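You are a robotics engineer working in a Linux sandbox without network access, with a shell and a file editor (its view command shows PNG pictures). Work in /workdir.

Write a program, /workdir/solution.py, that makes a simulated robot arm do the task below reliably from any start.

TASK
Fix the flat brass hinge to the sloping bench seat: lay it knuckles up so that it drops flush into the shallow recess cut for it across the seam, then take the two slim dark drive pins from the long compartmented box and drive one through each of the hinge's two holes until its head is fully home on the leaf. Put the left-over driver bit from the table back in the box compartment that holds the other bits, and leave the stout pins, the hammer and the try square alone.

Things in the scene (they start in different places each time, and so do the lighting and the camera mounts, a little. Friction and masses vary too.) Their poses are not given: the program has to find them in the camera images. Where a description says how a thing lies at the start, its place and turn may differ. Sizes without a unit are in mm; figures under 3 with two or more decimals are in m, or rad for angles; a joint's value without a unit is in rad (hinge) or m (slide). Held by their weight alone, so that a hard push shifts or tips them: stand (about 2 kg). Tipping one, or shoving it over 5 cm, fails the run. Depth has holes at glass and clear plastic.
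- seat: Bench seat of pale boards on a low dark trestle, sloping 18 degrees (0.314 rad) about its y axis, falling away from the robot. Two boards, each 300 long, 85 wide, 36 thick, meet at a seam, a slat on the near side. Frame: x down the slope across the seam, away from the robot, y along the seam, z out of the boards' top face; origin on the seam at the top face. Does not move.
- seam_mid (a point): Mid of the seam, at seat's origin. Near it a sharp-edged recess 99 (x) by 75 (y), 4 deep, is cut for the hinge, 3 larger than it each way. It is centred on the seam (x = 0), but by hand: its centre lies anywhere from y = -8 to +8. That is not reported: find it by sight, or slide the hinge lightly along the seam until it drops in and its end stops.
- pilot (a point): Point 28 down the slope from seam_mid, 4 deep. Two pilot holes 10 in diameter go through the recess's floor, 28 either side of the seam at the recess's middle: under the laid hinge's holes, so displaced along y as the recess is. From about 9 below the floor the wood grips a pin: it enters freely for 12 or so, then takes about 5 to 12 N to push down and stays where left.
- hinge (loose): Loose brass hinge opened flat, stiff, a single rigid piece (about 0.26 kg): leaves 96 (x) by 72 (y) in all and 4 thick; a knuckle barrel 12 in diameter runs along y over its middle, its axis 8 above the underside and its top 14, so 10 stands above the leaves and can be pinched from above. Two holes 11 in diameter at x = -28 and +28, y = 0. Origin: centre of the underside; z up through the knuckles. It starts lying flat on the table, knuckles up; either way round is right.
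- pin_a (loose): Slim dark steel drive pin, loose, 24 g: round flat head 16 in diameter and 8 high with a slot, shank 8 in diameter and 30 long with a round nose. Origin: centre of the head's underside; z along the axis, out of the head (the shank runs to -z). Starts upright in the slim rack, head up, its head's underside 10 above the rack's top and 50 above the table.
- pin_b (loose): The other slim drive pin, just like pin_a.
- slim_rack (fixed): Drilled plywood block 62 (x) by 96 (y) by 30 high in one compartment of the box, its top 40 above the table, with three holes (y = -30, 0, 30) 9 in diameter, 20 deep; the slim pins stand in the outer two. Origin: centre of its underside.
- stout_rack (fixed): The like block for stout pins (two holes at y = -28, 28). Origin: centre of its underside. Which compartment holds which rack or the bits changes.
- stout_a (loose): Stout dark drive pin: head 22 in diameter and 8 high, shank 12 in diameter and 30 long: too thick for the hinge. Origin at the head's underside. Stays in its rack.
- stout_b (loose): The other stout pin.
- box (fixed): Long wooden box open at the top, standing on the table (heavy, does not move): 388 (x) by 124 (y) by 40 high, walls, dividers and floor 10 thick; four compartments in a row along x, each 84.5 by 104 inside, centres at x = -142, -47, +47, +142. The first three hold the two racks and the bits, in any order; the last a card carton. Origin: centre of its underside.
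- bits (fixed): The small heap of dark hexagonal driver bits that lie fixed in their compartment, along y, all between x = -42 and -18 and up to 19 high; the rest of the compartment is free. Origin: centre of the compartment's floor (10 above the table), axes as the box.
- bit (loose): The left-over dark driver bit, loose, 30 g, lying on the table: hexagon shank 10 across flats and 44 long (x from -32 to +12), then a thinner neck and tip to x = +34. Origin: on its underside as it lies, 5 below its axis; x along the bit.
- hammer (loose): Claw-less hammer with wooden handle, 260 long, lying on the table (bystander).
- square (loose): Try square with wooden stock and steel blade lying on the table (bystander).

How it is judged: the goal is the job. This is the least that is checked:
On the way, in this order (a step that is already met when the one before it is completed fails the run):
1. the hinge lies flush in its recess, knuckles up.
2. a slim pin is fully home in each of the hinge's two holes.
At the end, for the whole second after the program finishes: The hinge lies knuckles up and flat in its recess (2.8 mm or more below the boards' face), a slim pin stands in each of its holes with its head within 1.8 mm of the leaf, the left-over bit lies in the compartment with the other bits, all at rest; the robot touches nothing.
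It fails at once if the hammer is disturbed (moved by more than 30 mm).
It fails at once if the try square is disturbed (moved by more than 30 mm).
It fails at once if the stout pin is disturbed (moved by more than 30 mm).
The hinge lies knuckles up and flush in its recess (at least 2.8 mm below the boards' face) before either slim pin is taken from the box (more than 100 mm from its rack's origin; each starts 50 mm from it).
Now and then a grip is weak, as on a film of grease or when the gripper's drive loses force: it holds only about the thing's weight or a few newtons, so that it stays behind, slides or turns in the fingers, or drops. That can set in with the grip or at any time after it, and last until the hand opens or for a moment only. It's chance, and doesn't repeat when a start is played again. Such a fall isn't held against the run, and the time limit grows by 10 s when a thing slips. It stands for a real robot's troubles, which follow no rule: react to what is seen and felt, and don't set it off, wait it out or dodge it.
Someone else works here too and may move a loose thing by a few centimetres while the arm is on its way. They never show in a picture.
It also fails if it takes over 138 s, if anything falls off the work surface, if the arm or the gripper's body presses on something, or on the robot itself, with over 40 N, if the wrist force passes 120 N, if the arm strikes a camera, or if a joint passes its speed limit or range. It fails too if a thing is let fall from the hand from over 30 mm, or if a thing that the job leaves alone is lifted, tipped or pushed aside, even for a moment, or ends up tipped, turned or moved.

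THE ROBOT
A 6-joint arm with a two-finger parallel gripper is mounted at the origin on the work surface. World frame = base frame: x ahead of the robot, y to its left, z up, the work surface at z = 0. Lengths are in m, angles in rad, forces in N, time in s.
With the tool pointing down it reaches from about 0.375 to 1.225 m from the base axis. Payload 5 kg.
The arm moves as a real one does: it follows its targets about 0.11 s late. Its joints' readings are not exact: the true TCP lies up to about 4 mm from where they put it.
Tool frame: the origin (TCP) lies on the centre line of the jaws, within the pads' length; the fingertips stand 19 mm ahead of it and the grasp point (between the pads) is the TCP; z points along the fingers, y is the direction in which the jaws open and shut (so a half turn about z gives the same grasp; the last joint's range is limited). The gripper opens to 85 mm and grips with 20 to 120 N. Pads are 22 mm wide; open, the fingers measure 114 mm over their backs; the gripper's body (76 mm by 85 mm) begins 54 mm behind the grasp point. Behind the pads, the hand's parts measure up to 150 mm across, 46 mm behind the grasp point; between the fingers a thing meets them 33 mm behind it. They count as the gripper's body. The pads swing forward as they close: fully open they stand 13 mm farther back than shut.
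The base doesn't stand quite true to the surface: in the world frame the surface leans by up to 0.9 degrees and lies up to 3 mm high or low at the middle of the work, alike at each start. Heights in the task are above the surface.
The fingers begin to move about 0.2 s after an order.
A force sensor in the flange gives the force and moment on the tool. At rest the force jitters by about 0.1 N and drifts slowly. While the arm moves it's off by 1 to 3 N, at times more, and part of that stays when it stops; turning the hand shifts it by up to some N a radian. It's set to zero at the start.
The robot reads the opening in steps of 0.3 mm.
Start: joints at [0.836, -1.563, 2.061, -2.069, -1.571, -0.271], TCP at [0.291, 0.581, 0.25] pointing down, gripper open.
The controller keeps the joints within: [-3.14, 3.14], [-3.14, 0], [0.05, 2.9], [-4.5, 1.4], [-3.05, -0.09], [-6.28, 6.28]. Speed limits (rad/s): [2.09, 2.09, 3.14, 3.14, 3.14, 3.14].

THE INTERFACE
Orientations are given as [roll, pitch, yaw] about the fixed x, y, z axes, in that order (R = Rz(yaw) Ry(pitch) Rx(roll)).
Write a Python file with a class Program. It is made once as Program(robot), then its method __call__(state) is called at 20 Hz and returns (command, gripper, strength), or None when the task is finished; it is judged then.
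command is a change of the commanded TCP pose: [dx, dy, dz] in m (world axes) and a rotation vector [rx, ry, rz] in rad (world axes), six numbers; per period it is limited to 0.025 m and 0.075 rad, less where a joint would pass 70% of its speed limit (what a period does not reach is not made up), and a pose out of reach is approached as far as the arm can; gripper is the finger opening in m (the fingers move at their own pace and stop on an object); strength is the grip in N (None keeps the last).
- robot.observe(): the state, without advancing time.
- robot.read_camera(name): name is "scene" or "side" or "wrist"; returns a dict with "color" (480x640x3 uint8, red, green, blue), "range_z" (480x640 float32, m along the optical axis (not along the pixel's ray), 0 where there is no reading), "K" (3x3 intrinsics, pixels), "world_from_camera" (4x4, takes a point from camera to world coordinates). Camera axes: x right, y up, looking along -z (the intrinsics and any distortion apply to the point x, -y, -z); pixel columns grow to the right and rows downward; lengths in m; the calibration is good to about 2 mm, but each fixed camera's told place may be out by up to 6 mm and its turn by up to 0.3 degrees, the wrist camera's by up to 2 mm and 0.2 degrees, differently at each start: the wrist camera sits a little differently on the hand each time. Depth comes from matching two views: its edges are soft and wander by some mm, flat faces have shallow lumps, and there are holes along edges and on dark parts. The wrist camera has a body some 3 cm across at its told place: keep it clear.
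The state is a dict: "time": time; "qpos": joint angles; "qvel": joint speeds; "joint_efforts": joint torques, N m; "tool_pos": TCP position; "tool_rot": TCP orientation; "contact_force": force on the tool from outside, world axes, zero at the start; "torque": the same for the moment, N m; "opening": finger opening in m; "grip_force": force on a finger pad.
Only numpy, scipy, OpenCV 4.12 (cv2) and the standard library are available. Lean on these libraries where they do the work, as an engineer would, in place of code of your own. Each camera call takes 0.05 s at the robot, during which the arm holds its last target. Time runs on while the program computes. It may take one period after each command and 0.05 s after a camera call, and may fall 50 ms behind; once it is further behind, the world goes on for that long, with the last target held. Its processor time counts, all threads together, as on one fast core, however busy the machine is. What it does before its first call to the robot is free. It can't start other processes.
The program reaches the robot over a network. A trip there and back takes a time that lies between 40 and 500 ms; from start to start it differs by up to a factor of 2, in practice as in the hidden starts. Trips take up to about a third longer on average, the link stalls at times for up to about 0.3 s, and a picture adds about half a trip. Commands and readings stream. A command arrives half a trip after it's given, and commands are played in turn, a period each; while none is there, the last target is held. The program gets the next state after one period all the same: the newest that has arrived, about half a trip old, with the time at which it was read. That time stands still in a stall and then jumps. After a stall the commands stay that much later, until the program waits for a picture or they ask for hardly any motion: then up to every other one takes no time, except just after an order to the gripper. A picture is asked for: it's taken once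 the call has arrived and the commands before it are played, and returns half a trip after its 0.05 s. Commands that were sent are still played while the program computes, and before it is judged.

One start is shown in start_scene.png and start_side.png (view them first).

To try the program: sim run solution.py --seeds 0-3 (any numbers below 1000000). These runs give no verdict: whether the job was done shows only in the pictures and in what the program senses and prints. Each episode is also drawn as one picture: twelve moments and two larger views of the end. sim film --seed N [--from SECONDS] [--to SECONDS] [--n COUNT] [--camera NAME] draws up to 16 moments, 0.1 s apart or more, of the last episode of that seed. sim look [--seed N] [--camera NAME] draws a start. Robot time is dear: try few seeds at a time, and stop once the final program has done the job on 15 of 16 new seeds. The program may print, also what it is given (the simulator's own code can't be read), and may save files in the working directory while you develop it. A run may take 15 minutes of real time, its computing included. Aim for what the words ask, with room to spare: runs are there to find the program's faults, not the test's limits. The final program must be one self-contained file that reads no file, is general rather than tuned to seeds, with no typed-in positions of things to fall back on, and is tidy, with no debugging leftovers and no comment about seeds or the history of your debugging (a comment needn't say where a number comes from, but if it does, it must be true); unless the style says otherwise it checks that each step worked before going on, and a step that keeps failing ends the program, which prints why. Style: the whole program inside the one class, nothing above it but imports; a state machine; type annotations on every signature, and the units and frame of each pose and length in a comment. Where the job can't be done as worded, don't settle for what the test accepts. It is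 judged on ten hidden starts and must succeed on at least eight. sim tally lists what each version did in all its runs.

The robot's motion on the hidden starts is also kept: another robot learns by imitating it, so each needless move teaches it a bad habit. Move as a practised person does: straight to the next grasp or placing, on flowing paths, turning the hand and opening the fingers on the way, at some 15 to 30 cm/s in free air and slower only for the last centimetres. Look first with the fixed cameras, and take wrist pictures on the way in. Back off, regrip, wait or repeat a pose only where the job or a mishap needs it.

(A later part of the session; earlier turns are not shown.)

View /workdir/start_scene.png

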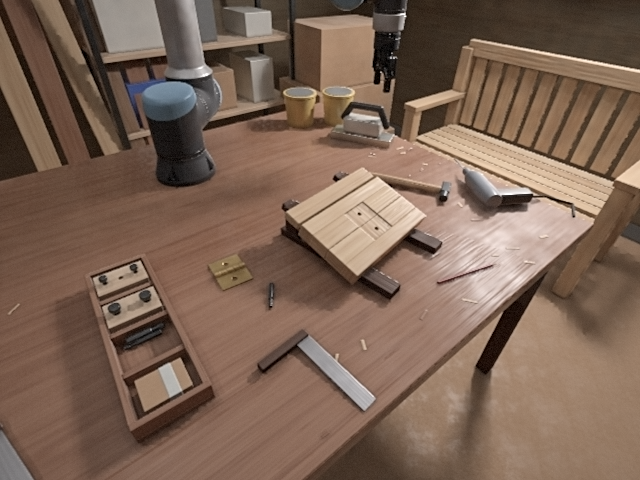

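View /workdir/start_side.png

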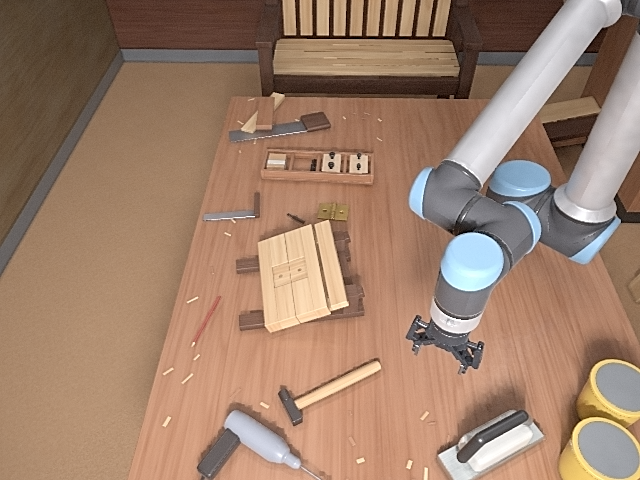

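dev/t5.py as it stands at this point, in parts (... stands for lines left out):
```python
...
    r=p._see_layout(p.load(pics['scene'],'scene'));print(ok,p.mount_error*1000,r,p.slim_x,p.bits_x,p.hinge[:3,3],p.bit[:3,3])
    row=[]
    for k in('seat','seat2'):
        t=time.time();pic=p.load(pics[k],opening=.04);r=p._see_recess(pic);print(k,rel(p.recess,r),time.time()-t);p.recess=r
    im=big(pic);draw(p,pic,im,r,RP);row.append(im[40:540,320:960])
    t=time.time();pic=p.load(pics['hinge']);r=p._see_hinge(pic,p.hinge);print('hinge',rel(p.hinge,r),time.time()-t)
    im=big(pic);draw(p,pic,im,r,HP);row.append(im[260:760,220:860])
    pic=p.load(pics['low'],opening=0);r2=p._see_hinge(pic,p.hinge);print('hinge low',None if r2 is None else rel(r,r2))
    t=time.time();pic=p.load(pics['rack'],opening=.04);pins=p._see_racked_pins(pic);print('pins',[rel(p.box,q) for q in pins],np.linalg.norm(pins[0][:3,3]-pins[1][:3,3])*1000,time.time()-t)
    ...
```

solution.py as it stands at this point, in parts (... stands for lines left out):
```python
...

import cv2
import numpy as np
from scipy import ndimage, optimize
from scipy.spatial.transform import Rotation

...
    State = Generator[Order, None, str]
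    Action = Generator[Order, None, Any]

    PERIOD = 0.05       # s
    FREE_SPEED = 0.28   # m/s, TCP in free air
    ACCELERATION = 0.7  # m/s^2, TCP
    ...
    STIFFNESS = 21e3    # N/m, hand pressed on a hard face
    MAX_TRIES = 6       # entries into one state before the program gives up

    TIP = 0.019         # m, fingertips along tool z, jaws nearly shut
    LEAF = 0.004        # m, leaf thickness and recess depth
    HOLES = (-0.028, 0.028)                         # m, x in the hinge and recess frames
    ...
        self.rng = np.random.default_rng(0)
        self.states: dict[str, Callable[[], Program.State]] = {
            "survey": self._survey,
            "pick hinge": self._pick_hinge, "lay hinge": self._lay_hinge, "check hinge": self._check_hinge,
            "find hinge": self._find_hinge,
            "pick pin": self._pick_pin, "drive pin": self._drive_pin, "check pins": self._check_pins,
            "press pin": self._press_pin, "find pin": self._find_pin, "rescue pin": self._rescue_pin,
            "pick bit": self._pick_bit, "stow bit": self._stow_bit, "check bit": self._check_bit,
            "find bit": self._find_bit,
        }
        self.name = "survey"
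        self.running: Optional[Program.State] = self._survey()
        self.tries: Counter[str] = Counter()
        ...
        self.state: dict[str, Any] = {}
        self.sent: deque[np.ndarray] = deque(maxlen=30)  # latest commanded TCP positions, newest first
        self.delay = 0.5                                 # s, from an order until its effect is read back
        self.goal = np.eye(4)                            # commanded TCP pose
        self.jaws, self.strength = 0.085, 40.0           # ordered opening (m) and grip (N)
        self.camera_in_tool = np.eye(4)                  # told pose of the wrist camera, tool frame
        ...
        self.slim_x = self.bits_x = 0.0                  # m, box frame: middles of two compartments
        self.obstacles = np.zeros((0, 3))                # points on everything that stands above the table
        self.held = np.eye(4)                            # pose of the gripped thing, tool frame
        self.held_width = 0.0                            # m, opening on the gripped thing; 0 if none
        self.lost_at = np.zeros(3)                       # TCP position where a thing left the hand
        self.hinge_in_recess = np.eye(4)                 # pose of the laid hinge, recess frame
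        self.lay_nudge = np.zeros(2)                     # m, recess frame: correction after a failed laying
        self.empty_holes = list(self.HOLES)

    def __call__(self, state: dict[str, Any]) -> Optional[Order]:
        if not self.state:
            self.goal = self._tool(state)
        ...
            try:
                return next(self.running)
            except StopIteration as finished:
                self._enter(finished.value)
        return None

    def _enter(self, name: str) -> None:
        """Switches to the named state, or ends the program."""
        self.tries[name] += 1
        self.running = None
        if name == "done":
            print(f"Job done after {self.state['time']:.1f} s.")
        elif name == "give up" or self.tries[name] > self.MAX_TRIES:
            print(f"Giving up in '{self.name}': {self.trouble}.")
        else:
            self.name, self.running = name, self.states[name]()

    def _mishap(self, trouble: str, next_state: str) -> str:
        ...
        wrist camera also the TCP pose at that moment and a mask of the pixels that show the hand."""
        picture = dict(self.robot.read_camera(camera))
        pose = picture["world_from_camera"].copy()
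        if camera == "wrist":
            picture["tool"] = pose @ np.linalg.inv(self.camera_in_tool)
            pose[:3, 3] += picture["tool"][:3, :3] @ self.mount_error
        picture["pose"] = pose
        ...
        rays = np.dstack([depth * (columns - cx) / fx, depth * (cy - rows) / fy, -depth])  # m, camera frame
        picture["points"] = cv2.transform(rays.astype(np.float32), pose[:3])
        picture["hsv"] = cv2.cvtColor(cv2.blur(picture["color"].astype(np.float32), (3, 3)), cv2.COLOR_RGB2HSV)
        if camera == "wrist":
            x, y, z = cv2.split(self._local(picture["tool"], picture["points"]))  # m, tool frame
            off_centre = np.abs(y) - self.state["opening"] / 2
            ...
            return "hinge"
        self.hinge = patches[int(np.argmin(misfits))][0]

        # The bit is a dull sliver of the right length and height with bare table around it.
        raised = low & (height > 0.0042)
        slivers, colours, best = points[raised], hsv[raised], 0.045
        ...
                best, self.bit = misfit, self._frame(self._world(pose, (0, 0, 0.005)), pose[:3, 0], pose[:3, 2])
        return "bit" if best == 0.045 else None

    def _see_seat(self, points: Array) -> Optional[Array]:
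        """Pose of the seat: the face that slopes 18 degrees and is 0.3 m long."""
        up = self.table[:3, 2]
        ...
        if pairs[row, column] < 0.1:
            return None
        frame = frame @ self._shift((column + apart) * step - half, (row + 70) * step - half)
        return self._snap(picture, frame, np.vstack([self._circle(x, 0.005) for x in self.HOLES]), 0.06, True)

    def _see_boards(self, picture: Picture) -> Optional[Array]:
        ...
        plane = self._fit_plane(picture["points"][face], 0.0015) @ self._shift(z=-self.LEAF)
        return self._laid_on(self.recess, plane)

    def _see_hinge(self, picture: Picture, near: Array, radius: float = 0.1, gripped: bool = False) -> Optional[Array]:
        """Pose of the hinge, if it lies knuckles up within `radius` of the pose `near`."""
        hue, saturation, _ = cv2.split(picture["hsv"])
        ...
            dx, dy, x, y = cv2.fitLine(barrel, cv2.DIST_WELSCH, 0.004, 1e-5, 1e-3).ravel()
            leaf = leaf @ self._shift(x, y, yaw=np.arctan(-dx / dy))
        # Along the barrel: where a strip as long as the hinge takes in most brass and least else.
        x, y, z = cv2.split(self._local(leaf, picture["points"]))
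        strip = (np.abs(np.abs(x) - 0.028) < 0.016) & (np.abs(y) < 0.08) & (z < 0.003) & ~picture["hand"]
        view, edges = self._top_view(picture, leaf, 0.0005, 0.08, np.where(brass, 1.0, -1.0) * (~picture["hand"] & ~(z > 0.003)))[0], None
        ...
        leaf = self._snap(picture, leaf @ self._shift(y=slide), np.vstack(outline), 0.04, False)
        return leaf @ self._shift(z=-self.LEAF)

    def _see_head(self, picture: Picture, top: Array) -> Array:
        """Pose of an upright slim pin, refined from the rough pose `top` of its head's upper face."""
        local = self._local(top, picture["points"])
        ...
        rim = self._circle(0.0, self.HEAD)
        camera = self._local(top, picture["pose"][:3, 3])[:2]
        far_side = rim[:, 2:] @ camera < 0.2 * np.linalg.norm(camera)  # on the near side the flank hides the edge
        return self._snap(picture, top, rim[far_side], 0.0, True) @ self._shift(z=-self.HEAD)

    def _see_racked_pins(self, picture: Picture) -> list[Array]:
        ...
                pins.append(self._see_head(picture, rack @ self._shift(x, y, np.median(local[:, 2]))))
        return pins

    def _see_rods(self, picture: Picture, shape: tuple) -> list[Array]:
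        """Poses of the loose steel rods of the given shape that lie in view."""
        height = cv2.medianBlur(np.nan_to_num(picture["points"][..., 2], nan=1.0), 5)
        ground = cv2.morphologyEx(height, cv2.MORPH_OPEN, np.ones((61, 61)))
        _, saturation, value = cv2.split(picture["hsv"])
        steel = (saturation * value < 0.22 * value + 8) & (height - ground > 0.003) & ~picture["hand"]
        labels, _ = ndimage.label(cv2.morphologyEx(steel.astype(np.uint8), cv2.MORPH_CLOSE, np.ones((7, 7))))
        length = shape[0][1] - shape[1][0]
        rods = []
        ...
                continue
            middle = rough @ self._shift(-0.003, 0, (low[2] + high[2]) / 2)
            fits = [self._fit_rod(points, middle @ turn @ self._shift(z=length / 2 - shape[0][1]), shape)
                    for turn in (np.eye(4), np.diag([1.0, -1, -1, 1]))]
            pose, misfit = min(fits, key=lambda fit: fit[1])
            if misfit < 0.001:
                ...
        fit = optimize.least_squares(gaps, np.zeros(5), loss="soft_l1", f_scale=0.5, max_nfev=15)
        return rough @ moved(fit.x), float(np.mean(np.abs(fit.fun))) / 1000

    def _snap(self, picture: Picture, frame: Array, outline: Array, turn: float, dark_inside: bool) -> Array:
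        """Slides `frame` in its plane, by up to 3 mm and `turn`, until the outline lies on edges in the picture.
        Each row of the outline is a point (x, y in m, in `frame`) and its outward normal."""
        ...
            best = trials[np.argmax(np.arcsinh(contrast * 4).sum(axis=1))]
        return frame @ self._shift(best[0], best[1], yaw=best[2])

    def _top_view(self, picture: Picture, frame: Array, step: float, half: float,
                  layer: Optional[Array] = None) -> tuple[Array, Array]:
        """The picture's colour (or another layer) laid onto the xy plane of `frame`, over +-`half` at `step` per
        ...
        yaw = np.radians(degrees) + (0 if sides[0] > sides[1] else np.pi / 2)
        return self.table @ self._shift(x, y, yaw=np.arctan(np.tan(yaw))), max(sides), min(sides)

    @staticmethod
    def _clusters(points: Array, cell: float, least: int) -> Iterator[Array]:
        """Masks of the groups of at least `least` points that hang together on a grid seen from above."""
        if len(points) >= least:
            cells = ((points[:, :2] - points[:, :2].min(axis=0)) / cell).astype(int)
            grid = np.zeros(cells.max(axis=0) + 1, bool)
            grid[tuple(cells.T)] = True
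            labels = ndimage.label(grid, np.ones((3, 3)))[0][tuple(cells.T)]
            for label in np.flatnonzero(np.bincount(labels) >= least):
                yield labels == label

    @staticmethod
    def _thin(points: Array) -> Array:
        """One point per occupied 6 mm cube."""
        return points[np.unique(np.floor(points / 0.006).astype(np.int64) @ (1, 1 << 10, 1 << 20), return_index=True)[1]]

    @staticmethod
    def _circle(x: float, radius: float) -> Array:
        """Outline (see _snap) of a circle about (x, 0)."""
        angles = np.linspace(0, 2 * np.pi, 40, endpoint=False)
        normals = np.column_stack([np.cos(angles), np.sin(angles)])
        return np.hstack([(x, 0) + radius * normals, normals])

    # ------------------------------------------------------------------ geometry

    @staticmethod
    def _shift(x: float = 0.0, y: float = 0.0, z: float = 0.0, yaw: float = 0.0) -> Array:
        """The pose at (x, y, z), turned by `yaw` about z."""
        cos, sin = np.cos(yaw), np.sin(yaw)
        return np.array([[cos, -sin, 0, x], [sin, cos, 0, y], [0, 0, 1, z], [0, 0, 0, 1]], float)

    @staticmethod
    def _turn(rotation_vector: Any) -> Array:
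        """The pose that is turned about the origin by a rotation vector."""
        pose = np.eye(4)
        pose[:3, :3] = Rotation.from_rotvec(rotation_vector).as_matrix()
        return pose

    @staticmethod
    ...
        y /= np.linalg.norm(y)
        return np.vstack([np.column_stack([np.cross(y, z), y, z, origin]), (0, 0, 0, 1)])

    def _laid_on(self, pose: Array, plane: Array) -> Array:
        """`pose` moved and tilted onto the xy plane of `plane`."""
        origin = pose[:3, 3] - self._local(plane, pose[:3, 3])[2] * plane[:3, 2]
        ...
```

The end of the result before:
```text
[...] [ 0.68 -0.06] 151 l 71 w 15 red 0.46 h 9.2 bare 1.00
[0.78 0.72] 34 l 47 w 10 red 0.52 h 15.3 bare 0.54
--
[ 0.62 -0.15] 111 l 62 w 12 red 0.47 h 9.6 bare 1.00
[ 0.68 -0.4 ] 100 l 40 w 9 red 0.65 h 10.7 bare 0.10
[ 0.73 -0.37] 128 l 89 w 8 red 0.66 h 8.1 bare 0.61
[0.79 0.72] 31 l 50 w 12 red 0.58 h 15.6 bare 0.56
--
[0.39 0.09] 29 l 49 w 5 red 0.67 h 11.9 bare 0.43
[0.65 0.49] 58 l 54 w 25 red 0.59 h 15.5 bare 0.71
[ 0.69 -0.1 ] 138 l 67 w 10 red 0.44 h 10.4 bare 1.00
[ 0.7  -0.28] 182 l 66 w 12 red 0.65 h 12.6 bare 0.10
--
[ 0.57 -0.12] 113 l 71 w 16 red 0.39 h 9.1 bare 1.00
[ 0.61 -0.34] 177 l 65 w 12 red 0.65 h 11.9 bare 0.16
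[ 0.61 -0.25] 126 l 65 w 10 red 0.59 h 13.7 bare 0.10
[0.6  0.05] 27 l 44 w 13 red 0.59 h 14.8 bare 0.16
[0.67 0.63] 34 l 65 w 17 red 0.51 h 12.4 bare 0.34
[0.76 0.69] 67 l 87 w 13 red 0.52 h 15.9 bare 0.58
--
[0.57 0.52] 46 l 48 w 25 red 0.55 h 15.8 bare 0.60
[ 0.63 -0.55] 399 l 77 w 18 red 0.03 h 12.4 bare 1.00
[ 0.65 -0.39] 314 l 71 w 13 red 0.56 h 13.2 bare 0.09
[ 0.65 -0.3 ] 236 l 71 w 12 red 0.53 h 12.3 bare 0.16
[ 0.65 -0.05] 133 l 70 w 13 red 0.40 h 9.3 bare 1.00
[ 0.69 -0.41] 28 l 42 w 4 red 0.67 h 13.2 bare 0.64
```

```bash
cd /workdir; cat > dev/states.txt <<'E'
    def _survey(self) -> State:
        """Finds the layout with the scene camera and calibrates the wrist camera on the open fingers."""
        yield self._order(self.goal)
        missing = self._see_layout(self._picture("scene"))
        if missing:
            return self._mishap(f"the {missing} is not to be seen", "survey")
        if not self._calibrate_wrist():
            return self._mishap("the wrist camera does not show the open pads", "survey")
        self.barrel_yaw = np.copysign(np.pi / 2, self._local(self.recess, self.hinge[:3, 3])[1])
        return "pick hinge"

    def _pick_hinge(self) -> State:
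        """Pinches the barrel, off its middle if the hand would otherwise touch the seat."""
        def hands(height: float) -> list[np.ndarray]:
            hand = self._hand(self._facing(self.hinge, self.recess[:3, 0]), height, self.barrel_yaw)
            return [hand @ self._shift(x=along) for along in (0.0, 0.008, 0.016, 0.022)]

        self.jaws = 0.036
        yield from self._travel(self._roomiest(hands(self.VIEW)))
        picture = yield from self._look()
        hinge = self._see_hinge(picture, self.hinge, 0.1)
        if hinge is None:
            self.lost_at = self.hinge[:3, 3]
            return self._mishap("the hinge is not where it was", "find hinge")
        self.hinge = self._facing(hinge, self.recess[:3, 0])
        self._add_obstacles(picture)
        yield from self._approach(self._roomiest(hands(self.LEAF + 0.001 + self.TIP)), 0.035)
        if not (yield from self._grip("hinge", self.hinge, 0.012, 70.0)):
            return self._mishap("the fingers did not close on the barrel", "pick hinge")
        return "lay hinge"

    def _lay_hinge(self) -> State:
        """Holds the hinge where the pilot holes show past its end, measures both and sets it in."""
        past = -np.copysign(0.034, self.barrel_yaw)
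        yield from self._travel(self._carrying(self.recess @ self._shift(0, past, 0.07)), leave=0.008)
        picture = yield from self._look()
        hinge = self._see_hinge(picture, picture["tool"] @ self.held, 0.08, gripped=True)
        if hinge is None:
            raise self.Slip
        self.held = np.linalg.inv(picture["tool"]) @ hinge
        recess = self._see_recess(picture)
        if recess is None:
            return self._mishap("the pilot holes are not to be seen", "lay hinge")
        self.recess = recess
        self.hinge = recess @ self._shift(*self.lay_nudge, 0.0002)
        yield from self._approach(self._carrying(self.hinge), 0.015, creep=0.004)
        yield from self._release(0.03)
        return "check hinge"

    def _check_hinge(self) -> State:
        """Looks back on the way up to see that all four corners are down in the recess."""
        yield from self._travel(self._hand(self.recess, self.VIEW, self.barrel_yaw), leave=0.02)
        picture = yield from self._look()
        if not self._see_laid_hinge(picture):
            self.lost_at = self.recess[:3, 3]
            return self._mishap("the hinge is not at the recess", "find hinge")
        self.hinge_in_recess = np.linalg.inv(self.recess) @ self.hinge
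        if not self._hinge_is_flush():
            downhill = self.hinge_in_recess[:2, 2]
            self.lay_nudge += 0.0008 * downhill / max(np.linalg.norm(downhill), 0.03)
            return self._mishap("the hinge rides on the rim of the recess", "pick hinge")
        return "pick pin"

    def _find_hinge(self) -> State:
        """Looks for a hinge that was dropped or moved."""
        for view in self._search_views():
            yield from self._travel(view)
            picture = yield from self._look()
            hinge = self._see_hinge(picture, self._shift(*view[:3, 3]), 0.3)
            if hinge is not None:
                self.hinge = self._facing(hinge, self.recess[:3, 0])
                return "pick hinge"
        return self._mishap("the hinge lies nowhere in view with its knuckles up", "give up")

    def _pick_pin(self) -> State:
        """Takes the nearer slim pin from its rack by the head."""
        def hand(pin: np.ndarray, height: float) -> np.ndarray:
            return self._hand(self._frame(pin[:3, 3], pin[:3, 2], self.recess[:3, 0]), height)

        places = [self.box @ self._shift(self.slim_x, y, 0.05) for y in (-0.03, 0.03)]
        places.sort(key=lambda place: np.linalg.norm(place[:3, 3] - self.recess[:3, 3]))
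        self.jaws = 0.034
        yield from self._travel(hand(places[len(self.empty_holes) < 2], 0.078), leave=0.02)
        picture = yield from self._look()
        pins = self._see_racked_pins(picture)
        if not pins:
            return self._mishap("no slim pin stands in the rack", "find pin")
        if len(pins) == 2:
            self.box = self._shift(*np.mean([pin[:3, 3] for pin in pins], axis=0)
                                   - np.mean([place[:3, 3] for place in places], axis=0)) @ self.box
        pin = min(pins, key=lambda pin: np.linalg.norm(pin[:3, 3] - self.goal[:3, 3]))
        self.pin = self._frame(pin[:3, 3], pin[:3, 2], self.recess[:3, 0])
        yield from self._approach(hand(self.pin, 0.002 + self.TIP), 0.025)
        if not (yield from self._grip("pin", self.pin, 2 * self.HEAD, 35.0)):
            return self._mishap("the fingers did not close on a slim pin's head", "pick pin")
        return "drive pin"

    def _drive_pin(self) -> State:
        """Measures the held pin and the hole from above it, then pushes the pin in as far as the pads allow."""
        hole = self.empty_holes[0]
        slanted = self.held[2, 2] > -0.95
        yaw = np.pi if slanted and self.goal[:3, 0] @ self.recess[:3, 0] < 0 else 0.0
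        hover = self._home(hole) @ self._shift(z=self.SHANK + 0.028, yaw=yaw)
        yield from self._travel(self._carrying(hover), leave=0.024)
        picture = yield from self._look()
        if not (self._see_laid_hinge(picture) and self._hinge_is_flush()):
            return self._mishap("the hinge is not to be seen flush in its recess", "drive pin")
        if not self._see_held_pin(picture):
            raise self.Slip
        home = self._home(hole) @ self._shift(yaw=yaw)
        tips = self._world(np.linalg.inv(self.held), [(x, 0, self.TIP) for x in (-0.011, 0.011)])  # m, pin frame
        proud = 0.0 if tips[:, 2].min() > 0.0005 else 0.002 - tips[:, 2].min()
        try:
            yield from self._approach(self._carrying(home @ self._shift(z=proud - 0.0006)), self.SHANK + 0.006 - proud,
                                      creep=self.SHANK + 0.002 - proud)
        except self.Bump:
            yield from self._back_off(home[:3, 2])
            if self._local(home, self._world(self.goal, self.held[:3, 3]))[2] > self.SHANK - 0.008:
                return self._mishap("the pin met the hole's rim", "drive pin")
            proud = self.SHANK
        seated = not proud and (yield from self._bear_down(home[:3, 2]))
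        yield from self._release(0.028)
        self.empty_holes.remove(hole)
        return "pick pin" if seated and self.empty_holes else "check pins"

    def _check_pins(self) -> State:
        """Looks back on the way up to measure how high each head stands above its leaf."""
        yield from self._travel(self._hand(self.recess, self.VIEW), leave=0.02)
        picture = yield from self._look()
        if not (self._see_laid_hinge(picture) and self._hinge_is_flush()):
            return self._mishap("the hinge is not to be seen flush in its recess", "check pins")
        gaps = {hole: self._see_head_gap(picture, hole) for hole in self.HOLES}
        self.empty_holes = [hole for hole, gap in gaps.items() if gap is None]
        for hole, gap in gaps.items():
            if gap is not None and gap > 0.001:
                self.proud = (hole, gap)
                return self._mishap(f"a pin stands {gap * 1000:.1f} mm proud", "press pin")
        return "pick pin" if self.empty_holes else "pick bit"

    def _press_pin(self) -> State:
        """Presses a proud pin home with the shut fingertips."""
        hole, gap = self.proud
        self.jaws = 0.0
        yield from self._wait(0.2)
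        home = self._home(hole)
        yield from self._approach(self._hand(home, self.HEAD + self.TIP - 0.0003), gap + 0.012, creep=gap + 0.002)
        yield from self._bear_down(home[:3, 2])
        return "check pins"

    def _find_pin(self) -> State:
        """Looks for a slim pin that left the hand, unless it simply stayed behind."""
        if self.name_before == "drive pin":
            if np.linalg.norm(self._local(self.box, self.lost_at) - (self.slim_x, 0, 0.08)) < 0.06:
                return "pick pin"
            if np.linalg.norm(self.lost_at - self._home(self.empty_holes[0])[:3, 3]) < self.SHANK + self.TIP:
                return "check pins"
        pin = yield from self._search_rod(self.PIN)
        if pin is None:
            return self._mishap("no slim pin lies in view", "check pins")
        self.pin = pin
        return "rescue pin"

    def _rescue_pin(self) -> State:
        """Picks a lying pin up by the head with the hand leaning over it, so that the shank sticks out ahead."""
        self.jaws = 0.03
        above = self._frame(self.pin[:3, 3], self.table[:3, 2], -self.pin[:3, 2])
        yield from self._travel(self._roomiest([self._hand(above, self.VIEW + more) for more in (0, 0.03, 0.06)]))
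        picture = yield from self._look()
        pin = self._see_lying_rod(picture, self.PIN, self.pin)
        if pin is None:
            return self._mishap("the lying pin is gone", "find pin")
        self.pin = pin
        self._add_obstacles(picture)
        head = self._shift(-0.006, 0, 0.015)  # middle of the head, tool frame: in the pads' lower corner
        hands = [pin @ np.linalg.inv(head @ self._turn((0, slant, 0)) @ self.FLIP @ self._shift(z=-self.HEAD / 2))
                 for slant in (0.7, 0.82, 0.55)]
        hand = self._roomiest(hands)
        if self._clearance(hand) < 0:
            return self._mishap("there is no room for the hand at the dropped pin", "give up")
        yield from self._approach(hand, 0.03, along=pin[:3, 0])
        if not (yield from self._grip("pin", pin, 2 * self.HEAD, 50.0)):
            return self._mishap("the fingers did not close on the lying pin's head", "rescue pin")
        return "drive pin"

    def _pick_bit(self) -> State:
        """Pinches the bit's shank near its centre of mass, the hand leaning if it needs the room."""
        def hands(height: float) -> list[np.ndarray]:
            middle = self._frame(self._world(self.bit, (0, 0, 0.005)), self.bit[:3, 0], self.bit[:3, 2])
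            middle = self._facing(middle, self.goal[:3, 0])
            leans = ((0, 0, 0), (0, 0.25, 0), (0, -0.25, 0), (0.15, 0, 0), (-0.15, 0, 0))
            return [self._hand(middle @ self._turn(lean), height + 0.009 * np.linalg.norm(lean), yaw)
                    for lean in leans for yaw in (0, np.pi)]

        self.jaws = 0.028
        yield from self._travel(self._roomiest(hands(self.VIEW)), leave=0.02)
        picture = yield from self._look()
        bit = self._see_lying_rod(picture, self.BIT, self.bit)
        if bit is None:
            self.lost_at = self.bit[:3, 3]
            return self._mishap("the bit is not where it was", "find bit")
        self.bit = bit
        self._add_obstacles(picture)
        hand = self._roomiest(hands(self.TIP - 0.0033))
        if self._clearance(hand) < 0:
            return self._mishap("there is no room for the hand at the bit", "give up")
        yield from self._approach(hand, 0.03)
        if not (yield from self._grip("bit", bit, 0.011, 40.0)):
            return self._mishap("the fingers did not close on the bit", "pick bit")
        return "stow bit"

    def _stow_bit(self) -> State:
        """Sets the bit down beside the others, in the middle of the compartment's free floor."""
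        along = np.copysign(1, (self.goal @ self.held)[:3, 2] @ self.box[:3, 1]) * self.box[:3, 1]
        place = self._frame(self._world(self.box, (self.bits_x + 0.012, 0, 0.017)), along, self.box[:3, 2])
        yield from self._travel(self._carrying(place), leave=0.008, arrive=0.04)
        yield from self._release(0.02)
        return "check bit"

    def _check_bit(self) -> State:
        """Looks back on the way up to see the bit lying on the compartment's floor."""
        floor = self.box @ self._shift(self.bits_x, 0, 0.01)
        above = self._frame(self._world(floor, (0.012, 0, 0)), floor[:3, 2], self.goal[:3, 0])
        yield from self._travel(self._hand(above, self.VIEW + 0.01), leave=0.04)
        picture = yield from self._look()
        x, y, z = cv2.split(self._local(floor, picture["points"]))
        bit = (np.abs(x - 0.012) < 0.027) & (np.abs(y) < 0.048) & (np.abs(z - 0.01) < 0.006) & self._steel(picture)
        if bit.sum() < 400:
            self.lost_at = floor[:3, 3]
            return self._mishap("the bit is not in its compartment", "find bit")
        return "done"

    def _find_bit(self) -> State:
        """Looks for a bit that was dropped or moved, unless it simply stayed behind."""
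        if self.name_before == "stow bit" and np.linalg.norm(self.lost_at - self.bit[:3, 3]) < 0.06:
            return "pick bit"
        bit = yield from self._search_rod(self.BIT)
        if bit is None:
            return self._mishap("the bit lies nowhere in view", "check bit")
        self.bit = bit
        stowed = np.all(np.abs(self._local(self.box, bit[:3, 3]) - (self.bits_x, 0, 0.015)) < (0.042, 0.052, 0.008))
        return "done" if stowed else "pick bit"

    def _recover(self) -> State:
        """Takes the load off after an unexpected contact, then tries the interrupted state again."""
        yield from self._back_off(-self.goal[:3, 2])
        return self.name_before

    def _search_views(self) -> list[Array]:
        """TCP poses, pointing down, that overlook the place of a loss and then the rest of the work area."""
        spots = [self.lost_at, self._world(self.recess, (0.17, 0, 0)),
                 (self.recess[:3, 3] + self.box[:3, 3]) / 2, self.box[:3, 3]]
        spots.sort(key=lambda spot: np.linalg.norm(spot[:2] - self.lost_at[:2]))
        grounds = [self._laid_on(self._shift(*spot), self.table) for spot in spots]
        return [self._hand(self._frame(ground[:3, 3], ground[:3, 2], self.goal[:3, 0]), 0.22) for ground in grounds]

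    def _search_rod(self, shape: tuple) -> Action:
        """Looks from one search view after another. Returns the pose of a lying rod, or None."""
        for view in self._search_views():
            yield from self._travel(view, leave=0.02)
            picture = yield from self._look()
            rod = self._see_lying_rod(picture, shape, self._shift(*self.lost_at))
            if rod is not None:
                return rod
        return None

    def _home(self, hole: float) -> Array:
        """Pose of a pin that is home in the hole at x = `hole`: between the leaf's hole and the pilot hole."""
        in_leaf = self._world(self.hinge, (hole, 0, self.LEAF))
        in_wood = self._world(self.hinge @ np.linalg.inv(self.hinge_in_recess), (hole, 0, self.LEAF))
        x, y, _ = self._local(self.hinge, (in_leaf + in_wood) / 2)
        return self._frame(self._world(self.hinge, (x, y, self.LEAF)), self.recess[:3, 2], self.recess[:3, 0])

    def _hinge_is_flush(self) -> bool:
        """Whether every corner of the hinge's underside is within 1.2 mm of the recess's floor."""
        corners = self._world(self.hinge, [(x, y, 0) for x in (-0.048, 0.048) for y in (-0.036, 0.036)])
        return bool(self._local(self.recess, corners)[:, 2].max() < 0.0012)

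E
cat > dev/motion.txt <<'E'
    def _order(self, pose: Array) -> Order:
        """The order that makes `pose` the commanded TCP pose. Also keeps the estimate of the link's delay."""
        step = pose[:3, 3] - self.goal[:3, 3]
        turn = Rotation.from_matrix(pose[:3, :3] @ self.goal[:3, :3].T).as_rotvec()
        self.goal = pose
        self.sent.appendleft(pose[:3, 3])
        if len(self.sent) == self.sent.maxlen and np.linalg.norm(self.sent[8] - self.sent[9]) > 0.005:
            self.delay = self.PERIOD * np.argmin(np.linalg.norm(np.array(self.sent) - self.state["tool_pos"], axis=1))
        return np.concatenate([step, turn]), self.jaws, self.strength

    def _wait(self, seconds: float) -> Action:
        """Holds the commanded pose."""
        for _ in range(round(seconds / self.PERIOD)):
            yield self._order(self.goal)

    def _look(self) -> Action:
        """Lets the arm come to rest and returns a wrist picture. Also zeroes the force reading."""
        yield from self._wait(0.15)
        picture = self._picture("wrist")
        self.sent.clear()
        yield self._order(self.goal)
        self.rest_force = self.state["contact_force"]
        return picture

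    def _grip(self, name: str, pose: Array, width: float, strength: float) -> Action:
        """Closes on the thing at `pose`. Returns whether the fingers stopped at about `width`; reopens if not."""
        opened, self.jaws, self.strength = self.jaws, 0.0, strength
        opening, since = opened, self.state["time"]
        for _ in range(round(3.0 / self.PERIOD)):
            yield self._order(self.goal)
            if abs(self.state["opening"] - opening) > 0.0004:
                opening, since = self.state["opening"], self.state["time"]
            if opening < opened - 0.002 and self.state["time"] - since > 0.12:
                break
        if abs(opening - width) > 0.003:
            yield from self._release(opened)
            return False
        self.held = np.linalg.inv(self.goal) @ pose
        self.held[1, 3] = 0.0  # the pads centre it
        self.holding, self.held_width = name, opening
        return True

    def _release(self, opening: float) -> Action:
        """Opens the fingers and gives them time to let go."""
        self.jaws, self.holding = opening, ""
        yield from self._wait(0.4)

    def _bear_down(self, normal: Array) -> Action:
        """Presses against `normal`, by 3 mm at most, until it takes more than the wood's grip can give.
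        Returns whether it did."""
        start = self.goal[:3, 3]
        while True:
            yield from self._wait(self.delay + 0.15)
            force = (self.state["contact_force"] - self.rest_force) @ normal
            if force > 17 or (start - self.goal[:3, 3]) @ normal > 0.0025:
                return bool(force > 17)
            deeper = min((24 - force) / self.STIFFNESS, 0.001)
            for _ in range(3):
                yield self._order(self._shift(*-normal * deeper / 3) @ self.goal)

    def _back_off(self, direction: Array) -> Action:
        """Returns to 3 mm short of where the arm was stopped and waits for the force to fall."""
        blocked = self._tool(self.state)
        for _ in range(3):
            yield self._order(self._shift(*(blocked[:3, 3] + 0.003 * direction - self.goal[:3, 3]) * 0.7) @ self.goal)
        yield from self._wait(self.delay + 0.1)

    def _approach(self, target: Array, straight: float, creep: float = 0.0, along: Optional[Array] = None) -> Action:
        """Swings onto the line of approach (the held thing's z axis, else the tool's, unless `along` is given),
        follows it over the last `straight` and goes at a crawl over the last `creep`."""
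        if along is None:
            along = (target @ self.held)[:3, 2] if self.holding else -target[:3, 2]
        start, end = self.goal[:3, 3], target[:3, 3]
        corner = end + along * max(straight, (straight + (start - end) @ along) / 2)
        path = np.vstack([self._bend(start, corner, end + along * straight), np.linspace(end + along * straight, end, 30)])
        yield from self._follow(path, target, 0.0, straight, creep)

    def _travel(self, target: Array, leave: float = 0.0, arrive: float = 0.0) -> Action:
        """Moves to `target` in one sweep, just high enough over whatever stands between. The first `leave` and
        the last `arrive` are straight, along the fingers (upright if they lean far)."""
        start, end = self.goal[:3, 3], target[:3, 3]
        out, back = (-pose[:3, 2] if pose[2, 2] < -0.9 else self.table[:3, 2] for pose in (self.goal, target))
        radius, hang = self.LOADS[self.holding]
        nearby = self.obstacles[np.all(np.abs(self.obstacles[:, :2] - (start + end)[:2] / 2)
                                       < np.abs(end - start)[:2] / 2 + 0.15, axis=1)]
        rises = np.array([leave and leave + 0.035, arrive and arrive + 0.035])
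        for _ in range(20):
            top, far_top = start + out * rises[0], end + back * rises[1]
            run = (far_top - top) * min(0.5, 0.13 / (np.linalg.norm(far_top - top) + 1e-9))
            first, last = start + out * max(leave, rises[0] - 0.08), end + back * max(arrive, rises[1] - 0.08)
            path = np.vstack([np.linspace(start, first, 30), self._bend(first, top, top + run),
                              np.linspace(top + run, far_top - run, 30),
                              self._bend(far_top - run, far_top, last), np.linspace(last, end, 30)])
            probes = path[30:-30:2]
            aside = np.minimum(np.linalg.norm(np.cross(probes - start, out), axis=1),
                               np.linalg.norm(np.cross(probes - end, back), axis=1))
            apart, above = spatial.distance.cdist(probes[:, :2], nearby[:, :2]), probes[:, 2:] - nearby[:, 2]
            grazes = (aside > 0.008) & np.any(((apart < radius) & (above < hang + 0.015))
                                              | ((apart < 0.08) & (above < -0.025)), axis=1)
            if not grazes.any():
                break
            gone = np.linalg.norm(probes[grazes] - start, axis=1) < np.linalg.norm(probes[grazes] - end, axis=1)
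            rises += 0.012 * np.array([gone.any(), not gone.all()])
        yield from self._follow(path, target, leave, arrive, 0.0)

    def _follow(self, path: Array, target: Array, leave: float, arrive: float, creep: float) -> Action:
        """Runs along a path of TCP positions, turning to the target's orientation between the straight stretches
        `leave` and `arrive`. Raises Slip if the held thing is lost and Bump on a hard contact."""
        distance = np.concatenate([[0], np.cumsum(np.linalg.norm(np.diff(path, axis=0), axis=1) + 1e-7)])
        along = np.linspace(0, distance[-1], 240)
        path = interpolate.interp1d(distance, path, axis=0)(along)
        share = np.clip((along - leave) / max(along[-1] - leave - arrive, 1e-6), 0, 1)
        share = (1 - np.cos(np.pi * share)) / 2
        first, last = self._attitude(self.goal), self._attitude(target)
        course = np.hstack([path, first + share[:, None] * (last - first)])

        # Turning is counted as distance, so that one speed profile limits both.
        steps = np.diff(course, axis=0) * np.repeat([1, self.FREE_SPEED / self.TURN_RATE], 3)
        lengths = np.linalg.norm(steps, axis=1) + 1e-9
        progress = np.concatenate([[0], np.cumsum(lengths)])
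        curvature = np.linalg.norm(np.gradient(steps / lengths[:, None], axis=0), axis=1) / lengths
        curvature = ndimage.uniform_filter1d(np.append(curvature, 0), 9) + 1e-6
        left = progress[-1] - progress
        limit = np.minimum(self.FREE_SPEED, np.sqrt(1.5 * self.ACCELERATION / np.abs(curvature)))
        limit = np.minimum(limit, 0.02 + (3.0 if arrive else 5.0) * np.maximum(left - creep, 0))
        limit = np.minimum(limit, 0.04 + 4.0 * progress) if leave else limit
        limit[[0, -1]] = 0
        ramp = 2 * self.ACCELERATION * progress
        speed = np.sqrt(np.minimum(np.minimum.accumulate(limit ** 2 - ramp) + ramp,
                                   np.minimum.accumulate((limit ** 2 + ramp)[::-1])[::-1] - ramp).clip(1e-8))
        times = np.concatenate([[0], np.cumsum(2 * lengths / (speed[1:] + speed[:-1]))])
        ticks = interpolate.interp1d(times, course, axis=0)(np.linspace(0, times[-1], int(times[-1] / self.PERIOD) + 2))

        for tick, previous in zip(ticks[1:], ticks):
            yield self._order(self._shift(*tick[:3]) @ self._turn((*tick[3:5], 0)) @ self._shift(yaw=tick[5]) @ self.FLIP)
            if np.linalg.norm(self.state["contact_force"] - self.rest_force) > 32 and self.pressing < self.state["time"]:
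                raise self.Bump
            if self.holding and self.state["opening"] < self.held_width - 0.004:
                self.lost_at = self.state["tool_pos"]
                for fade in (0.8, 0.6, 0.4, 0.2):
                    yield self._order(self._shift(*(tick - previous)[:3] * fade) @ self.goal)
                raise self.Slip

    def _attitude(self, pose: Array) -> Array:
        """The hand's orientation as a lean (x, y of a rotation vector) after a yaw. Moving linearly in these
        never winds up the last joint."""
        axis = np.cross((0, 0, 1), -pose[:3, 2])
        lean = axis / np.sinc(np.arccos(np.clip(-pose[2, 2], -1, 1)) / np.pi)
        upright = self._turn(-lean) @ pose
        return np.array([lean[0], lean[1], np.arctan2(upright[1, 0], upright[0, 0])])

    @staticmethod
    def _bend(start: Array, corner: Array, end: Array) -> Array:
        """Points on the parabola from `start` to `end` that rounds `corner`."""
        t = np.linspace(0, 1, 30)[:, None]
        return (1 - t) ** 2 * start + 2 * t * (1 - t) * corner + t ** 2 * end

    def _hand(self, frame: Array, height: float, yaw: float = 0.0) -> Array:
        """The TCP pose `height` above `frame`, pointing at it, with the camera's side turned `yaw` from its x."""
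        return frame @ self._shift(z=height, yaw=yaw) @ self.FLIP

    def _carrying(self, pose: Array) -> Array:
        """The TCP pose that puts the held thing at `pose`."""
        return pose @ np.linalg.inv(self.held)

    def _clearance(self, hand: Array) -> float:
        """Least distance (m) from the hand at a TCP pose to the obstacles."""
        points = self._local(hand, self.obstacles[np.linalg.norm(self.obstacles - hand[:3, 3], axis=1) < 0.22])
        jaw = self.jaws / 2
        parts = [((0, 0, -0.005), (0.011, jaw + 0.015, 0.017)),        # m, tool frame: (middle, half size); fingers
                 ((0, 0, -0.034), (0.019, jaw + 0.027, 0.012)),        # links
                 ((0, 0, -0.075), (0.019, jaw / 3 + 0.061, 0.029)),    # knuckles
                 ((0, 0, -0.13), (0.038, 0.043, 0.076)),               # body
                 (self.camera_in_tool[:3, 3], (0.02, 0.02, 0.02))]
        return min(float(self._box_distance(np.abs(points - middle) - half).min(initial=1.0)) for middle, half in parts)

    def _roomiest(self, hands: list[Array]) -> Array:
        """The first TCP pose that clears the obstacles by 10 mm, or else the one that clears them best."""
        return max(hands, key=lambda hand: min(self._clearance(hand), 0.01))

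E
python3 - <<'E'
s=open('dev/core.py').read()
s=s.replace('#STATES\n',open('dev/states.txt').read()).replace('#MOTION\n',open('dev/motion.txt').read())
def rep(a,b):
    global s
    assert s.count(a)==1,(s.count(a),a); s=s.replace(a,b)
def between(a,b,new):
    global s
    i=s.index(a);j=s.index(b,i); s=s[:i]+new+s[j:]
rep("from scipy import ndimage, optimize","from scipy import interpolate, ndimage, optimize, spatial")
rep('''    PERIOD = 0.05 ''','''    class Slip(Exception):
        """The held thing has left the hand."""

    class Bump(Exception):
        """The hand has met something hard."""

    PERIOD = 0.05 ''')
rep('''    TIP = 0.019 ''','''    VIEW = 0.09         # m, TCP above a thing for a wrist picture of it
    FLIP = np.diag([1.0, -1.0, -1.0, 1.0])          # half turn about x: from a frame to a tool that points at it
    LOADS = {"": (0.04, 0.019), "hinge": (0.07, 0.025), "pin": (0.04, 0.052), "bit": (0.045, 0.022)}
    # LOADS: m, how far the fingers and what they hold reach beside and below the TCP

    TIP = 0.019 ''')
rep('''"find bit": self._find_bit,''','''"find bit": self._find_bit, "recover": self._recover,''')
rep('''self.name = "survey"''','''self.name = self.name_before = "survey"''')
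rep('''        self.goal = np.eye(4)  ''','''        self.rest_force = np.zeros(3)                    # N, world axes: the reading when nothing is touched
        self.pressing = 0.0                              # s, until when readings may show an intended push
        self.goal = np.eye(4)  ''')
rep('''        self.held_width = 0.0                            # m, opening on the gripped thing; 0 if none
''','''        self.holding, self.held_width = "", 0.0          # name of the gripped thing, opening on it (m)
        self.barrel_yaw = 0.0                            # rad, hinge frame: puts the camera away from the seat
''')
rep('''        self.empty_holes = list(self.HOLES)
''','''        self.empty_holes = list(self.HOLES)
        self.proud = (0.0, 0.0)                          # m: x of a hole, gap under the head of its pin
''')
rep('''                self._enter(finished.value)
''','''                self._enter(finished.value)
            except self.Slip:
                lost, self.holding = self.holding, ""
                self._enter(self._mishap(f"the {lost} slipped from the fingers", f"find {lost}"))
            except self.Bump:
                self._enter(self._mishap("the hand met something", "recover"))
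''')
rep("self.name, self.running = name, self.states[name]()","self.name_before, self.name, self.running = self.name, name, self.states[name]()")
rep('''        if camera == "wrist":
            x, y, z =''','''        picture["hand"] = np.zeros(depth.shape, bool)
        if camera == "wrist":
            x, y, z =''')
between("        # The bit is a dull sliver","    def _see_seat",'''        # The bit is a dull sliver of the right size with bare table all round it.
        redness = hsv[:, 1] * hsv[:, 2]
        dull = points[low & (height > 0.003) & (redness < 0.7 * np.median(redness[np.abs(height) < 0.002]))]
        best = 0.045
        for part in self._clusters(dull, 0.004, 40):
            pose, length, width = self._rectangle(dull[part])
            misfit = abs(length - 0.067) + abs(width - 0.013)
            if misfit < best:
                around = self._top_view(picture, pose, 0.002, 0.05)[1][10:-10]
                misfit += 0.1 * (1 - np.mean(np.abs(np.vstack([around[:6], around[-6:]])) < 0.005))
            if misfit < best:
                best, self.bit = misfit, self._frame(self._world(pose, (0, 0, 0.005)), pose[:3, 0], pose[:3, 2])
        return "bit" if best == 0.045 else None

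    def _add_obstacles(self, picture: Picture) -> None:
        """Replaces the obstacles around the hand by what a wrist picture shows of them."""
        points = picture["points"][~picture["hand"] & (picture["range_z"] > 0)][::7]
        self.obstacles = self._thin(np.vstack([self.obstacles, points[self._local(self.table, points)[:, 2] > 0.02]]))

''')
rep('''        return self._snap(picture, frame, np.vstack([self._circle(x, 0.005) for x in self.HOLES]), 0.06, True)''',
'''        seam = [np.linspace((0.0005 * side, -0.034, side, 0), (0.0005 * side, 0.034, side, 0), 30) for side in (-1, 1)]
        return self._snap(picture, frame, np.vstack([self._circle(x, 0.005) for x in self.HOLES] + seam), True)''')
rep("near: Array, radius: float = 0.1, gripped","near: Array, radius: float, gripped")
between("        x, y, z = cv2.split(self._local(leaf, picture[\"points\"]))","    def _see_head",'''        visible = ~picture["hand"] & ~(self._local(leaf, picture["points"])[..., 2] > 0.003)
        votes = self._top_view(picture, leaf, 0.0005, 0.08, np.where(brass, 1, -1) * visible)[0]
        votes = votes[:, np.abs(np.abs(np.linspace(-0.08, 0.08, len(votes))) - 0.028) < 0.016].sum(axis=1)
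        slide = np.argmax(np.convolve(votes, np.ones(145), "same")) * 0.0005 - 0.08
        outline = []
        for side in (-1, 1):
            outline += [np.linspace((0.048 * side, -0.034, side, 0), (0.048 * side, 0.034, side, 0), 40),
                        np.linspace((0.01, 0.036 * side, 0, side), (0.046, 0.036 * side, 0, side), 24),
                        np.linspace((-0.01, 0.036 * side, 0, side), (-0.046, 0.036 * side, 0, side), 24)]
        return self._snap(picture, leaf @ self._shift(y=slide), np.vstack(outline), False) @ self._shift(z=-self.LEAF)

    def _see_laid_hinge(self, picture: Picture) -> bool:
        """Renews the poses of the boards and of the hinge on them. Returns whether both were seen."""
        recess, hinge = self._see_boards(picture), self._see_hinge(picture, self.hinge, 0.08)
        if recess is None or hinge is None:
            return False
        self.recess, self.hinge = recess, hinge
        return True

    def _see_head_gap(self, picture: Picture, hole: float) -> Optional[float]:
        """Gap (m) between the leaf and the head of the pin in the hole at x = `hole`; None if the hole is empty."""
        x, y, z = cv2.split(self._local(self.hinge @ self._shift(hole, 0, self.LEAF), picture["points"]))
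        top = (np.hypot(x, y) < 0.006) & (z > 0.005) & ~picture["hand"]
        return float(np.median(z[top])) - self.HEAD if top.sum() > 60 else None

    def _see_held_pin(self, picture: Picture) -> bool:
        """Renews the held pin's pose in the hand. Returns whether it is there."""
        pin = picture["tool"] @ self.held
        near = np.linalg.norm(self._local(pin, picture["points"]), axis=2) < self.SHANK + 0.006
        between = np.abs(self._local(picture["tool"], picture["points"])[..., 1]) < self.HEAD - 0.002
        surface = cv2.erode((near & between & ~picture["hand"]).astype(np.uint8), np.ones((5, 5))) > 0
        if surface.sum() < 60:
            return False
        pin, _ = self._fit_rod(picture["points"][surface], pin, self.PIN)
        self.seen = np.linalg.inv(picture["tool"]) @ pin
        return True

''')
rep("rim[far_side], 0.0, True)","rim[far_side], True, rigid=True)")
between("    def _see_rods","        labels, _ = ndimage.label(cv2.morph",'''    @staticmethod
    def _steel(picture: Picture) -> Array:
        """Mask of the pixels that are grey or black and not the hand."""
        _, saturation, value = cv2.split(picture["hsv"])
        return (saturation * value < 0.22 * value + 8) & ~picture["hand"]

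    def _see_lying_rod(self, picture: Picture, shape: tuple, near: Array) -> Optional[Array]:
        """Pose of the loose rod that lies nearest to the pose `near`, with x off the face that it lies on."""
        rods = self._see_rods(picture, shape)
        rods = [rod for rod in rods if np.linalg.norm(self._local(self.box, rod[:3, 3])[:2] - (self.bits_x - 0.03, 0)) > 0.016]
        if not rods:
            return None
        rod = min(rods, key=lambda rod: np.linalg.norm(rod[:2, 3] - near[:2, 3]))
        radius = shape[0][2]
        points = picture["points"][::3, ::3][~self._steel(picture)[::3, ::3]]
        ground = points[(np.linalg.norm(points - rod[:3, 3], axis=1) < 0.035) & (points[:, 2] < rod[2, 3] + 0.004)]
        if len(ground) < 30:
            return rod
        ground = self._fit_plane(ground, 0.0012)
        sunk = max(radius - 0.0005 - self._local(ground, rod[:3, 3])[2], 0)
        return self._frame(rod[:3, 3] + sunk * ground[:3, 2], rod[:3, 2], ground[:3, 2]) if ground[2, 2] > 0.9 else rod

    def _see_rods(self, picture: Picture, shape: tuple) -> list[Array]:
        """Poses of the steel rods of the given shape that lie in view."""
        height = cv2.medianBlur(np.nan_to_num(picture["points"][..., 2], nan=1.0), 5)
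        steel = self._steel(picture) & (cv2.morphologyEx(height, cv2.MORPH_TOPHAT, np.ones((61, 61))) > 0.003)
''')
rep("for turn in (np.eye(4), np.diag([1.0, -1, -1, 1]))]","for turn in (np.eye(4), self.FLIP)]")
between("    def _snap(","    def _top_view",'''    def _snap(self, picture: Picture, frame: Array, outline: Array, dark_inside: bool, rigid: bool = False) -> Array:
        """Slides `frame` in its plane by a few mm until the outline lies on edges in the picture. Unless `rigid`, it
        also turns, and the outline may grow or shrink a little to take up the camera's error of scale.
        Each row of the outline is a point (x, y in m, in `frame`) and its outward normal."""
        step, half = 0.00025, float(np.abs(outline[:, :2]).max()) + 0.008
        colour, height = self._top_view(picture, frame, step, half)
        shade = cv2.GaussianBlur(np.log(colour + 25), (0, 0), 1.2)
        hidden = cv2.dilate(cv2.medianBlur((height > 0.004).astype(np.uint8), 3), np.ones((9, 9))) > 0
        slopes = [cv2.Sobel(shade, cv2.CV_32F, 1 - k, k) * ~hidden[..., None] for k in (0, 1)]
        x, y, normal_x, normal_y = outline.T.astype(np.float32)

        def fittest(centre: np.ndarray, *spreads: np.ndarray) -> np.ndarray:
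            trials = centre + np.stack(np.meshgrid(*spreads), -1).reshape(-1, 4)
            dx, dy, angle, size = trials.T[..., None].astype(np.float32)
            columns, rows = (size * x - angle * y + dx + half) / step, (size * y + angle * x + dy + half) / step
            across = sum(cv2.remap(slope, columns, rows, cv2.INTER_LINEAR) * normal[:, None]
                         for slope, normal in zip(slopes, (normal_x, normal_y)))
            contrast = (across if dark_inside else np.abs(across)) @ np.ones(3, np.float32)
            return trials[np.argmax(np.arcsinh(contrast).sum(axis=1))]

        loose, wide, fine = float(not rigid), np.linspace(-0.003, 0.003, 13), np.linspace(-1, 1, 5)
        best = fittest(np.array([0, 0, 0, 1.0]), wide, wide, np.unique(loose * np.linspace(-0.045, 0.045, 9)), fine[2:3])
        for reach in (1.0, 0.3):
            best = fittest(best, 0.0006 * reach * fine, 0.0006 * reach * fine,
                           np.unique(0.01 * loose * reach * fine), np.unique(0.012 * loose * reach * fine))
        self.size = best[3]
        return frame @ self._shift(best[0], best[1], yaw=best[2])

''')
rep('''    def _laid_on(''','''    def _facing(self, pose: Array, direction: Array) -> Array:
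        """`pose`, turned half round about z if that brings its x axis nearer to `direction`."""
        return pose if pose[:3, 0] @ direction > 0 else pose @ self._shift(yaw=np.pi)

    def _laid_on(''')
rep('''            if force > 17 or''','''            self.pressing = self.state["time"] + 1.5
            if force > 17 or''')
open('solution.py','w').write(s)
E
cd dev; sed -i 's/p._see_hinge(pic,p.hinge)/p._see_hinge(pic,p.hinge,.1)/g; s/rel(p.recess,r),time/rel(p.recess,r),p.size,time/; s/rel(p.hinge,r),time/rel(p.hinge,r),p.size,time/' t5.py; python3 t5.py | grep -v "^bit"
cat > mk.sh <<'E'
#!/bin/bash
# solution.py plus a recording wrapper (and an optional extra mix-in)
cd /workdir; (cat solution.py; cat dev/wrap.txt; [ -n "$1" ] && cat dev/$1) > dev/run.py
E
chmod +x mk.sh; cat > wrap.txt <<'E'

import pickle as _pk, os as _os, time as _t
_Base=Program
class Program(_Base):
    def __init__(s,robot):
        super().__init__(robot); s._log=[]; s._pics=[]; s._id=f'{int(_t.time())%100000}_{_os.getpid()}'
    def _picture(s,cam):
        snap={k:(v.copy() if hasattr(v,'copy') else v) for k,v in s.__dict__.items() if isinstance(v,(np.ndarray,float,str,list,tuple,dict)) and k[0]!='_' and k!='states'}
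        p=super()._picture(cam)
        s._pics.append((s.name,cam,{k:p[k] for k in('color','range_z','K','world_from_camera')},snap)); return p
    def __call__(s,st):
        try: r=super().__call__(st)
        except Exception:
            import traceback; print(traceback.format_exc()); r=None
        s._log.append((s.name,st,s.goal,s.jaws,s.delay,s.rest_force))
        if r is None or (st['time']>134 and not hasattr(s,'_saved')):
            s._saved=1; _pk.dump((s._pics,s._log),open(f'/workdir/data/run_{s._id}.pkl','wb')); print('log',s._id)
        return r
E
```

```text
True [0.96 0.3  2.3 ] None -0.142 0.047 [ 0.5  -0.14  0.01] [ 0.64 -0.12  0.01] 0.051
True [-0.53  0.92  2.75] None -0.142 0.047 [ 0.55 -0.12 -0.  ] [ 0.66 -0.06  0.  ] 0.048
True [1.3  0.81 1.3 ] None 0.047 -0.047 [ 0.45 -0.07  0.  ] [ 0.62 -0.13  0.01] 0.045
True [1.01 2.36 1.85] None -0.047 0.047 [ 0.53 -0.11 -0.  ] [ 0.65 -0.11  0.  ] 0.047
True [-0.62  0.9   0.45] None 0.047 -0.142 [ 0.48 -0.14  0.  ] [ 0.61 -0.08  0.01] 0.050
True [-1.41  0.62  0.35] None -0.142 0.047 [ 0.51 -0.13  0.  ] [ 0.68 -0.18  0.01] 0.042
True [0.15 1.49 2.2 ] None -0.142 0.047 [ 0.51 -0.12  0.  ] [ 0.6  -0.04  0.01] 0.051
True [-0.17  0.41  3.25] None -0.047 0.047 [ 0.54 -0.06  0.  ] [ 0.68 -0.06  0.01] 0.048
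True [0.49 1.86 1.75] None -0.142 0.047 [ 0.48 -0.17 -0.  ] [ 0.62 -0.15  0.  ]
seat [-7.69 10.48  3.23  0.42  0.34 -0.37] 0.9964 0.04242539405822754
seat2 [ 0.18  0.09  0.04 -0.01 -0.02  0.  ] 0.9922 0.044706106185913086
hinge [11.34 15.56  3.24  0.69  0.08  0.55] 0.9922 0.05082225799560547
hinge low [-0.42 -0.97 -0.08 -0.05  0.2   0.05]
pins [array([-141.81,  -23.09,   52.21,    0.57,    0.27,    0.  ]), array([-141.28,   36.27,   52.87,    0.57,    0.27,    0.  ])] 59.36548222247946 0.023563623428344727
True [1.55 2.28 0.6 ] None -0.142 0.047 [ 0.52 -0.06  0.  ] [ 0.69 -0.1   0.01]
seat [-5.82  3.28 -2.94 -0.14  0.59  0.09] 1.0 0.03850603103637695
seat2 [ 0.32  0.3   0.13  0.01 -0.03  0.09] 0.9904 0.0401766300201416
hinge [-0.93 -2.57 -1.91  0.17  0.49 -0.9 ] 1.0018 0.042939186096191406
hinge low [ 0.58 -0.24  0.21  0.19 -0.14 -0.15]
pins [array([-136.35,   30.07,   48.98,    0.41,    0.17,    0.  ]), array([-136.56,  -29.49,   48.59,    0.41,    0.17,    0.  ])] 59.56235900667784 0.022510528564453125
True [1.47 0.54 0.4 ] None -0.047 0.047 [ 0.45 -0.05  0.  ] [ 0.57 -0.12  0.01]
seat [-1.41 12.58  1.1   0.29  0.05 -0.47] 0.994 0.03709125518798828
seat2 [ 0.21  0.21  0.03 -0.02 -0.01 -0.09] 0.988 0.037027597427368164
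hinge [ 1.05  9.95 -0.32  0.37  0.02  0.62] 0.9922 0.043221235275268555
hinge low [ 0.5  -7.55 -0.04 -0.16  0.06 -0.2 ]
pins [array([-41.57, -21.46,  48.94,   0.32,   0.03,   0.  ]), array([-41.06,  37.9 ,  49.27,   0.32,   0.03,   0.  ])] 59.36661491064546 0.02660679817199707
True [-0.17  0.35  1.65] None 0.047 -0.047 [ 0.49 -0.06  0.  ] [ 0.65 -0.05  0.01]
seat [ 0.78  7.5  -1.74 -0.03  0.24 -0.09] 1.0036 0.04046225547790527
seat2 [ 0.29 -0.21  0.07  0.03 -0.03 -0.09] 1.0018 0.03731656074523926
hinge [-13.32 -11.91  -2.19   0.1    0.27  -0.04] 0.994 0.04867911338806152
hinge low None
pins [array([ 54.84, -25.76,  48.59,   0.18,   0.25,   0.  ]), array([55.36, 33.51, 48.69,  0.18,  0.25,  0.  ])] 59.27474895741311 0.0275421142578125
```

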